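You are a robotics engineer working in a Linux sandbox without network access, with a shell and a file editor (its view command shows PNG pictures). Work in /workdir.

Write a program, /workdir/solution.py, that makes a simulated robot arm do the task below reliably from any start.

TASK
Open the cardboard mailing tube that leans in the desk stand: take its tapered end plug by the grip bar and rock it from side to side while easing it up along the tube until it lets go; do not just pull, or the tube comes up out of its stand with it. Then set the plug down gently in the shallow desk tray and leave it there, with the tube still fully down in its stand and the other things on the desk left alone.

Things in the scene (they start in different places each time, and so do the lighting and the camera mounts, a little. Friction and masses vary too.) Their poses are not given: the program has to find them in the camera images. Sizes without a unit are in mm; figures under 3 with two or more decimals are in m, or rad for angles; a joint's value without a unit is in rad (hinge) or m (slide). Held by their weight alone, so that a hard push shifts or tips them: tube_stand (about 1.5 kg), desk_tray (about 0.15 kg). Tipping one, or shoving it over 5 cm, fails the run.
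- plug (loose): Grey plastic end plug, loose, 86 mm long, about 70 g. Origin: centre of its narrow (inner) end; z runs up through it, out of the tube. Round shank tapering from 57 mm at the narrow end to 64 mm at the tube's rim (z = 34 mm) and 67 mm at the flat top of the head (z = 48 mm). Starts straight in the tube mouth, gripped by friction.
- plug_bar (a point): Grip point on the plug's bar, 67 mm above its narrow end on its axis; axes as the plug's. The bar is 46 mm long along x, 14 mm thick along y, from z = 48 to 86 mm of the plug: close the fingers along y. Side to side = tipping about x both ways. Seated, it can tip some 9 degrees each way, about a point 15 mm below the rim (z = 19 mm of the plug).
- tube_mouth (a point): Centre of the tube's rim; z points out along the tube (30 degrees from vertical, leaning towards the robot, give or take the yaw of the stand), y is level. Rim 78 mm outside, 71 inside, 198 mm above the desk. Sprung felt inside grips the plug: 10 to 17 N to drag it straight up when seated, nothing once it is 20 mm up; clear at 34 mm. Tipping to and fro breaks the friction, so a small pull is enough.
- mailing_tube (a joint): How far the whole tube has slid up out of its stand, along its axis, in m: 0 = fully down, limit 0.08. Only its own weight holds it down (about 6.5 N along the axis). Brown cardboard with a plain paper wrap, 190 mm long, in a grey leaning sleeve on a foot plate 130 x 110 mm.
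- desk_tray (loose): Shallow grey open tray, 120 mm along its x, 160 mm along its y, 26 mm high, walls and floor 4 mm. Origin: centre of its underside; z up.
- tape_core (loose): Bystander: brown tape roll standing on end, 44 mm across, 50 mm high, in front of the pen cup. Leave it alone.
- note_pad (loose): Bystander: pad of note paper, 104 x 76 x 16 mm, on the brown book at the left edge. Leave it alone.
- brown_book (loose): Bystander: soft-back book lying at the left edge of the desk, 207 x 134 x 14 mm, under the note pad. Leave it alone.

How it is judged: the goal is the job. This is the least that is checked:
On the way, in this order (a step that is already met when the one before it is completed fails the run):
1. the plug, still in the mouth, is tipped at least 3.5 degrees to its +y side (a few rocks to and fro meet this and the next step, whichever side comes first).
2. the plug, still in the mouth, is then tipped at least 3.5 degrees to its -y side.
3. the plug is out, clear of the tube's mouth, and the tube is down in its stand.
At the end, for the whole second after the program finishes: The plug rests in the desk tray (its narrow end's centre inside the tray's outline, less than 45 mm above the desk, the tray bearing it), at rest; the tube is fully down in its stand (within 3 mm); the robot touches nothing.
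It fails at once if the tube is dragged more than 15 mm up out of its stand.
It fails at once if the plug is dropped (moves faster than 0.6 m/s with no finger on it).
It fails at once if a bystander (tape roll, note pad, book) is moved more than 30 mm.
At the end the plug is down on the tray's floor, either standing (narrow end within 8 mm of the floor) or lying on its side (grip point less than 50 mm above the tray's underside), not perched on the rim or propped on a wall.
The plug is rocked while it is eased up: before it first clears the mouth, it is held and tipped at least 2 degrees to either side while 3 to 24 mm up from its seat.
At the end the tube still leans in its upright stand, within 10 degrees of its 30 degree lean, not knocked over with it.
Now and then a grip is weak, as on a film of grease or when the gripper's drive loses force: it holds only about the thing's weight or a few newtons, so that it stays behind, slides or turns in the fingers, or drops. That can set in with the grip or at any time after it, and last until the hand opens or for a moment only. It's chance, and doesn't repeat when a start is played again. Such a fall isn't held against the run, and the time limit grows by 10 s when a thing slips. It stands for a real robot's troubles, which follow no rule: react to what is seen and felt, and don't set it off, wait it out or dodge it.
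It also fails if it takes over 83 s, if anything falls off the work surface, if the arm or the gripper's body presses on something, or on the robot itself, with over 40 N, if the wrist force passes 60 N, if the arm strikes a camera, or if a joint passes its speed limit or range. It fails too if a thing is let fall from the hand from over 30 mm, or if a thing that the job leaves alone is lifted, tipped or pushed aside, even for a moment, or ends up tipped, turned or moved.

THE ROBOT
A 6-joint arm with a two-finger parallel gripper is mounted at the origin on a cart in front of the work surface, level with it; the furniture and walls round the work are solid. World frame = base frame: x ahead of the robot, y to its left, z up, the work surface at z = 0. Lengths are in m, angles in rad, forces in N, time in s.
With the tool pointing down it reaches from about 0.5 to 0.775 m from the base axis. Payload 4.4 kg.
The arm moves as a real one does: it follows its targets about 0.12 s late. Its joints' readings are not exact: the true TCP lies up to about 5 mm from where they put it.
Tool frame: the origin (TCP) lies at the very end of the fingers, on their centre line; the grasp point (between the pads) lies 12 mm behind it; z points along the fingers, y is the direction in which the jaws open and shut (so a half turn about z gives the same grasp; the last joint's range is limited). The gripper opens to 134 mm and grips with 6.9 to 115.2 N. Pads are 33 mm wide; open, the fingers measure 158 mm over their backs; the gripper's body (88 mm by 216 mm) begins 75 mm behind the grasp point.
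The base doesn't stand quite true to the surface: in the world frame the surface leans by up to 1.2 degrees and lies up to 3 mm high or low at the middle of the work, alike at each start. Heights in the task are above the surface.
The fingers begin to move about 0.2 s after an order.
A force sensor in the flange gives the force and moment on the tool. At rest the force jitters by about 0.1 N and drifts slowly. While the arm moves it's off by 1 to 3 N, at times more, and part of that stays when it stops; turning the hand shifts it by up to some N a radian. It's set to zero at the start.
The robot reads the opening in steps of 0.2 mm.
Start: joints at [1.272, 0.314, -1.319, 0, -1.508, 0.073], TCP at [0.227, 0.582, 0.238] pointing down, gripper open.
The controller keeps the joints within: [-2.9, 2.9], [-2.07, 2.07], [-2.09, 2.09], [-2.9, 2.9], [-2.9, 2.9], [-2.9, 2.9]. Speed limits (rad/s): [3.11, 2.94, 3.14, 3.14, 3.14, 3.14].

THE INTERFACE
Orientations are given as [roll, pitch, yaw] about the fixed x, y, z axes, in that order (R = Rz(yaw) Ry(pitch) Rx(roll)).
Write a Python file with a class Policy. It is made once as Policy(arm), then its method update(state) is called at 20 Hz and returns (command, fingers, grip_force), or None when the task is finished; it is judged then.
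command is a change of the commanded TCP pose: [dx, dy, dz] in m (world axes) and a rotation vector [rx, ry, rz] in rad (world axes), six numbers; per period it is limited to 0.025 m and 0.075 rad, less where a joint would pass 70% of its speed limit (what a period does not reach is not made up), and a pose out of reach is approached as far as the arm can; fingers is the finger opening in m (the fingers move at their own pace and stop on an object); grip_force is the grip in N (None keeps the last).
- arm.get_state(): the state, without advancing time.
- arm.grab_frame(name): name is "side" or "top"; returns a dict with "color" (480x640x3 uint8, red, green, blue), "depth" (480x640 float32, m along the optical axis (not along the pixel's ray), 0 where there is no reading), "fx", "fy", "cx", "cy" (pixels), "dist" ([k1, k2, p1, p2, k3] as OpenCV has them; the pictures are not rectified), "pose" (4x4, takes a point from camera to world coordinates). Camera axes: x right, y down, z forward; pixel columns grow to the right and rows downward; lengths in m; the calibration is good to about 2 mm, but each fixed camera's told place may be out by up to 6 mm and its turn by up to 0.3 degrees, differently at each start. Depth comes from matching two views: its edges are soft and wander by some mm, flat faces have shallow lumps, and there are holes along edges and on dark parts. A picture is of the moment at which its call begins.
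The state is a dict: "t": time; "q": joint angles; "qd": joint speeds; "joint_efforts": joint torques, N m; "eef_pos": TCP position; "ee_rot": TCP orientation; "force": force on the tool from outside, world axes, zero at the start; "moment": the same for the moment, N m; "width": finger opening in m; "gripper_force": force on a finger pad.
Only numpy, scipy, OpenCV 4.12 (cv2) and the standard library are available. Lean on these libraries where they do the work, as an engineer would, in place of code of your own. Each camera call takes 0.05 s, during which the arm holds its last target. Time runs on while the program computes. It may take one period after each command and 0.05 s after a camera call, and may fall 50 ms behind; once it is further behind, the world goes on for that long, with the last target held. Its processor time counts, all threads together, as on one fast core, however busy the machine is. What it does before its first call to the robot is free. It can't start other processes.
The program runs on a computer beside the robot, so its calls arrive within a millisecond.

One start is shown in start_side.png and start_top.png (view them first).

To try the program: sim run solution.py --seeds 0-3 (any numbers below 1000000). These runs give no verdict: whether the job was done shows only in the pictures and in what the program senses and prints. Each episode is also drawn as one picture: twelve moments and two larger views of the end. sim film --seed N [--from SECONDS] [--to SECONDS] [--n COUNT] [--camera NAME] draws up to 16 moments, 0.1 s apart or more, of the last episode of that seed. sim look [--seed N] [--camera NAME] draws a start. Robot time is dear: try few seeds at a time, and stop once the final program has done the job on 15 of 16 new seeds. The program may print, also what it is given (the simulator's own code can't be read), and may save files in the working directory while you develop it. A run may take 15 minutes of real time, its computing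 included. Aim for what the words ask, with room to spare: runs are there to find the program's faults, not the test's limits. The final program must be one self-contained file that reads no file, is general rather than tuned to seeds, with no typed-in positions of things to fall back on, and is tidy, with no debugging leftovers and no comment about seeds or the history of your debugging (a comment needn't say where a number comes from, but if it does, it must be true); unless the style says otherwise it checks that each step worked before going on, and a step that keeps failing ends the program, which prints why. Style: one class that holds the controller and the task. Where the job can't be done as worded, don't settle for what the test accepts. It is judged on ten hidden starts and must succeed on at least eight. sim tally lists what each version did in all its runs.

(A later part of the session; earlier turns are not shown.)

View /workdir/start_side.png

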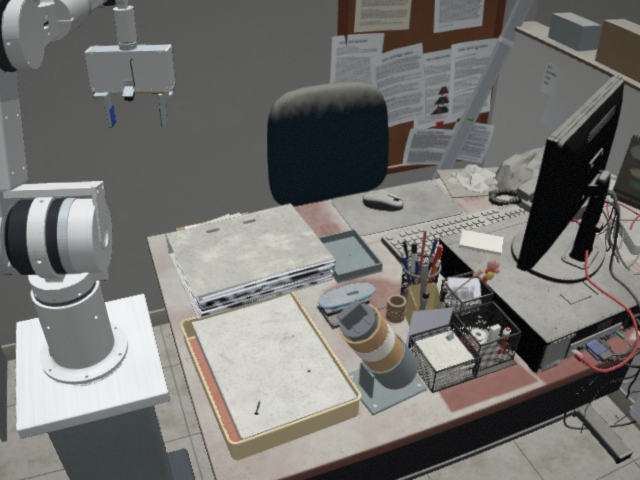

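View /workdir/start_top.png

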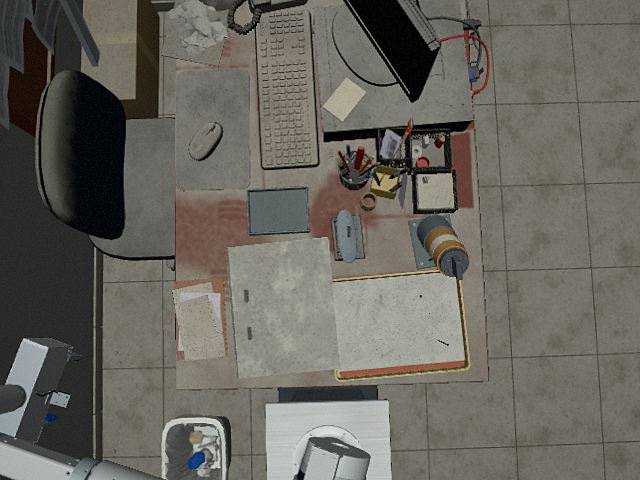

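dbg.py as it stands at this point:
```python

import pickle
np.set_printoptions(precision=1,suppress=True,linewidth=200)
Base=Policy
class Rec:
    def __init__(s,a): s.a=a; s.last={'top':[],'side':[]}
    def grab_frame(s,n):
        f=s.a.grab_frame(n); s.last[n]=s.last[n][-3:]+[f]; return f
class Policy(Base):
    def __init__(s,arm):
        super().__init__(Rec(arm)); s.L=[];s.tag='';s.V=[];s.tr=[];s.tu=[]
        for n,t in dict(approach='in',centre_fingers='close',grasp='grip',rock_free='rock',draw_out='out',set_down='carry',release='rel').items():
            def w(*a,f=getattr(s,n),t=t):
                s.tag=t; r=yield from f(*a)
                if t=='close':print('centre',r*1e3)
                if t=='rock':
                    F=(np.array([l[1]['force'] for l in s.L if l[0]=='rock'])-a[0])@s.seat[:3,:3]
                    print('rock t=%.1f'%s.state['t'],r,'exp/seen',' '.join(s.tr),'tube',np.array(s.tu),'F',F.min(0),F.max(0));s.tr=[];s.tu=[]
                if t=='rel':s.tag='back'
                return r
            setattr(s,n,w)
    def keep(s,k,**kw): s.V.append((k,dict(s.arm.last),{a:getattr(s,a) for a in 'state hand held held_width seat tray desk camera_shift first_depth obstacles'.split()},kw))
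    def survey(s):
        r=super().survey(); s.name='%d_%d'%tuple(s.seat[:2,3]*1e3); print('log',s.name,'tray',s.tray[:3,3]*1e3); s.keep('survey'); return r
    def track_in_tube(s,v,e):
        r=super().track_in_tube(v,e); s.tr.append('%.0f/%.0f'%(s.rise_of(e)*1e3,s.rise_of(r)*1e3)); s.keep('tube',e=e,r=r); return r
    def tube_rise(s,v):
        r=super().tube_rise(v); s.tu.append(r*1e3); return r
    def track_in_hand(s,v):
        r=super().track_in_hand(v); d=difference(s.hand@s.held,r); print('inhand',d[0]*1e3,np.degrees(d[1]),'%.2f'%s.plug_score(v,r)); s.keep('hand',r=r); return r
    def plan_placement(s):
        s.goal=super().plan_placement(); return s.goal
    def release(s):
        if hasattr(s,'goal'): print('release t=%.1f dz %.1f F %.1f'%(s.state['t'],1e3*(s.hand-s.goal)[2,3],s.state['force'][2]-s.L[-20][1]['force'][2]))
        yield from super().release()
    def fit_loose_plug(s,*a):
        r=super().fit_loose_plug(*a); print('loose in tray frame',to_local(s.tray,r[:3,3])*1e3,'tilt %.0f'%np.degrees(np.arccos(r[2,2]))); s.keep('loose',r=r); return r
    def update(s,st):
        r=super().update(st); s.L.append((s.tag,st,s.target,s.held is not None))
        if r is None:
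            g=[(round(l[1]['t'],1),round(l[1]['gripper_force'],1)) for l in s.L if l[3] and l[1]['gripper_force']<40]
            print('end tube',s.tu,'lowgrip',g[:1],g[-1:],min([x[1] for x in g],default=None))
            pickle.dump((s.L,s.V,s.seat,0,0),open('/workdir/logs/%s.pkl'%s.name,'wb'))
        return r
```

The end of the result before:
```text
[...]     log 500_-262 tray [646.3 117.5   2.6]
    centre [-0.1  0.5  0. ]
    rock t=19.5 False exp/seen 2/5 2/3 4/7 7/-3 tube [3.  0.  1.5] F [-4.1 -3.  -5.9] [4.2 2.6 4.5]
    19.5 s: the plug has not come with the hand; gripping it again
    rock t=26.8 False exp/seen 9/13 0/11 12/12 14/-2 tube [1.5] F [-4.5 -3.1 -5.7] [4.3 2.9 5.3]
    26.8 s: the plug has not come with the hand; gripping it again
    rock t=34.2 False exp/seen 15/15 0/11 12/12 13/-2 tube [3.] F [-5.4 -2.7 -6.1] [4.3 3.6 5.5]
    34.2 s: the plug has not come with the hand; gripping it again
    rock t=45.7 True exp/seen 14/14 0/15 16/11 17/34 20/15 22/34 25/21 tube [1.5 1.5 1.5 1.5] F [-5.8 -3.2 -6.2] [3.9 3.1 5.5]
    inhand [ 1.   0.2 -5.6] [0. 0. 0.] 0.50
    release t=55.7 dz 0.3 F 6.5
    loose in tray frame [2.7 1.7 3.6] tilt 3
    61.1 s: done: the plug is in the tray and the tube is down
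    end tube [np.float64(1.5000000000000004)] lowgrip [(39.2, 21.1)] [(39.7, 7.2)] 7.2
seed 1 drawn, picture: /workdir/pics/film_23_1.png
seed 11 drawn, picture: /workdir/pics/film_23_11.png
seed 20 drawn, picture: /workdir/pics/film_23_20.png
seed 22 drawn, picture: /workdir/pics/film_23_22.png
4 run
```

```bash
cd /workdir; ls -la logs; python3 - <<'E'
s=open('dbg.py').read()
s=s.replace("s.last[n]=s.last[n][-3:]+[f]","s.last[n]=s.last[n][-2:]+[dict(f,depth=f['depth'].astype('f2'))]")
s=s.replace("pickle.dump((s.L,s.V,s.seat,0,0),open('/workdir/logs/%s.pkl'%s.name,'wb'))","""pickle.dump((s.L,0,s.seat,0,0),open('/workdir/logs/%s.pkl'%s.name,'wb'))
            for i,v in enumerate(s.V): pickle.dump(v,open('/workdir/logs/%s_%02d_%s.pkl'%(s.name,i,v[0]),'wb'))""")
s=s.replace("dict(s.arm.last),","{n:f[-1:] if k=='tube' else f for n,f in s.arm.last.items()},").replace("'state hand held held_width seat tray desk camera_shift first_depth obstacles'.split()","('state hand held held_width seat tray desk camera_shift'+(' first_depth obstacles' if k!='tube' else '')).split()")
open('dbg.py','w').write(s)
E
rm logs/*; cat solution.py dbg.py > d.py; cat >> d.py <<'E'
P2=Policy
class Policy(P2):
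    def track_in_tube(s,v,e):
        s.arm.grab_frame('top'); super().track_in_tube(v,e); return e
E
sim run d.py --seeds 20,22,28,4; df -h . | tail -1
```

```text
total 195348
drwxr-xr-x 2 agent agent     4096 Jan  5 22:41 .
drwxr-xr-x 5 agent agent     4096 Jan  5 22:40 ..
-rw-r--r-- 1 agent agent 67108864 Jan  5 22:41 500_-262.pkl
-rw-r--r-- 1 agent agent 67108864 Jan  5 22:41 592_124.pkl
-rw-r--r-- 1 agent agent 65809872 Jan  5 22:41 599_149.pkl
seed 20: ran (49.33 s, 2.92 s of it while the program computed)
  peaks (forces smoothed over 0.04 s; joint_speed as a share of its limit): {'wrist_N': 6.95, 'joint_speed': 0.3}
  printed:
    log 507_-306 tray [648.2 154.2   0.8]
    centre [-0.1  5.1  0.1]
    rock t=30.6 True exp/seen 1/29 1/1 4/29 6/6 10/30 12/12 15/30 17/-3 20/20 22/-3 26/30 tube [0.  0.  0.  0.  0.  0.  0.  1.5 0.  0. ] F [-4.6 -2.8 -5.1] [3.7 2.7 2.8]
    inhand [-1.  0. -4.] [0. 0. 0.] 0.39
    release t=41.5 dz -3.3 F 7.0
    loose in tray frame [-0.   0.4  0.4] tilt 2
    46.8 s: done: the plug is in the tray and the tube is down
    end tube [np.float64(1.5000000000000004)] lowgrip [] [] None
seed 22: ran (47.52 s, 3.02 s of it while the program computed)
  peaks (forces smoothed over 0.04 s; joint_speed as a share of its limit): {'wrist_N': 7.21, 'joint_speed': 0.31}
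  printed:
    log 500_-262 tray [646.3 117.5   2.6]
    centre [-0.1  0.9  0. ]
    rock t=29.4 True exp/seen 1/4 2/16 4/8 6/-3 9/13 12/-1 15/18 17/1 20/24 23/35 26/30 tube [3.  0.  1.5 1.5 1.5 1.5 3.  3.  1.5 1.5] F [-5.1 -3.  -5.5] [4.1 3.1 4. ]
    inhand [-0.8 -0.1  1.7] [0. 0. 0.] 0.50
    release t=39.6 dz 0.7 F 7.3
    loose in tray frame [0.8 2.4 4. ] tilt 5
    45.0 s: done: the plug is in the tray and the tube is down
    end tube [np.float64(1.5000000000000004)] lowgrip [] [] None
seed 28: ran (46.38 s, 2.92 s of it while the program computed)
  peaks (forces smoothed over 0.04 s; joint_speed as a share of its limit): {'wrist_N': 6.48, 'joint_speed': 0.31}
  printed:
    log 505_-290 tray [643.7 158.3   3.1]
    centre [ 0.4 -5.1 -0.1]
    rock t=27.7 True exp/seen 1/2 2/6 5/6 7/-3 11/12 13/-3 16/17 19/-2 22/24 24/1 tube [1.5 0.  1.5 0.  0.  0.  0.  1.5 1.5] F [-4.2 -2.6 -4.4] [3.3 2.5 3.6]
    inhand [-1.1 -0.  -4.6] [0. 0. 0.] 0.49
    release t=38.7 dz -4.2 F 7.7
    loose in tray frame [1.5 2.1 1.6] tilt 6
    44.0 s: done: the plug is in the tray and the tube is down
    end tube [np.float64(1.5000000000000004)] lowgrip [] [] None
seed 4: ran (47.75 s, 2.8 s of it while the program computed)
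  peaks (forces smoothed over 0.04 s; joint_speed as a share of its limit): {'wrist_N': 8.89, 'joint_speed': 0.26}
  printed:
    log 586_113 tray [ 559.8 -259.7   -5.9]
    centre [0.3 1.9 0. ]
    rock t=29.5 True exp/seen -0/-0 1/3 3/4 6/7 8/9 12/13 14/14 17/19 20/21 23/23 25/25 tube [ 0.  -1.5  0.  -1.5  0.   0.   1.5  3.   1.5  3. ] F [-4.6 -2.9 -7.8] [4.2 3.5 4.2]
    inhand [-0.6  0.1  1. ] [0. 0. 0.] 0.49
    release t=38.8 dz 5.0 F 7.8
    loose in tray frame [1.2 0.4 5.2] tilt 2
    45.4 s: done: the plug is in the tray and the tube is down
    end tube [np.float64(3.0)] lowgrip [] [] None
seed 4 drawn, picture: /workdir/pics/film_27_4.png
seed 20 drawn, picture: /workdir/pics/film_27_20.png
seed 22 drawn, picture: /workdir/pics/film_27_22.png
seed 28 drawn, picture: /workdir/pics/film_27_28.png
4 run
/dev/vda        252G  3.3G   78G   4% /
```

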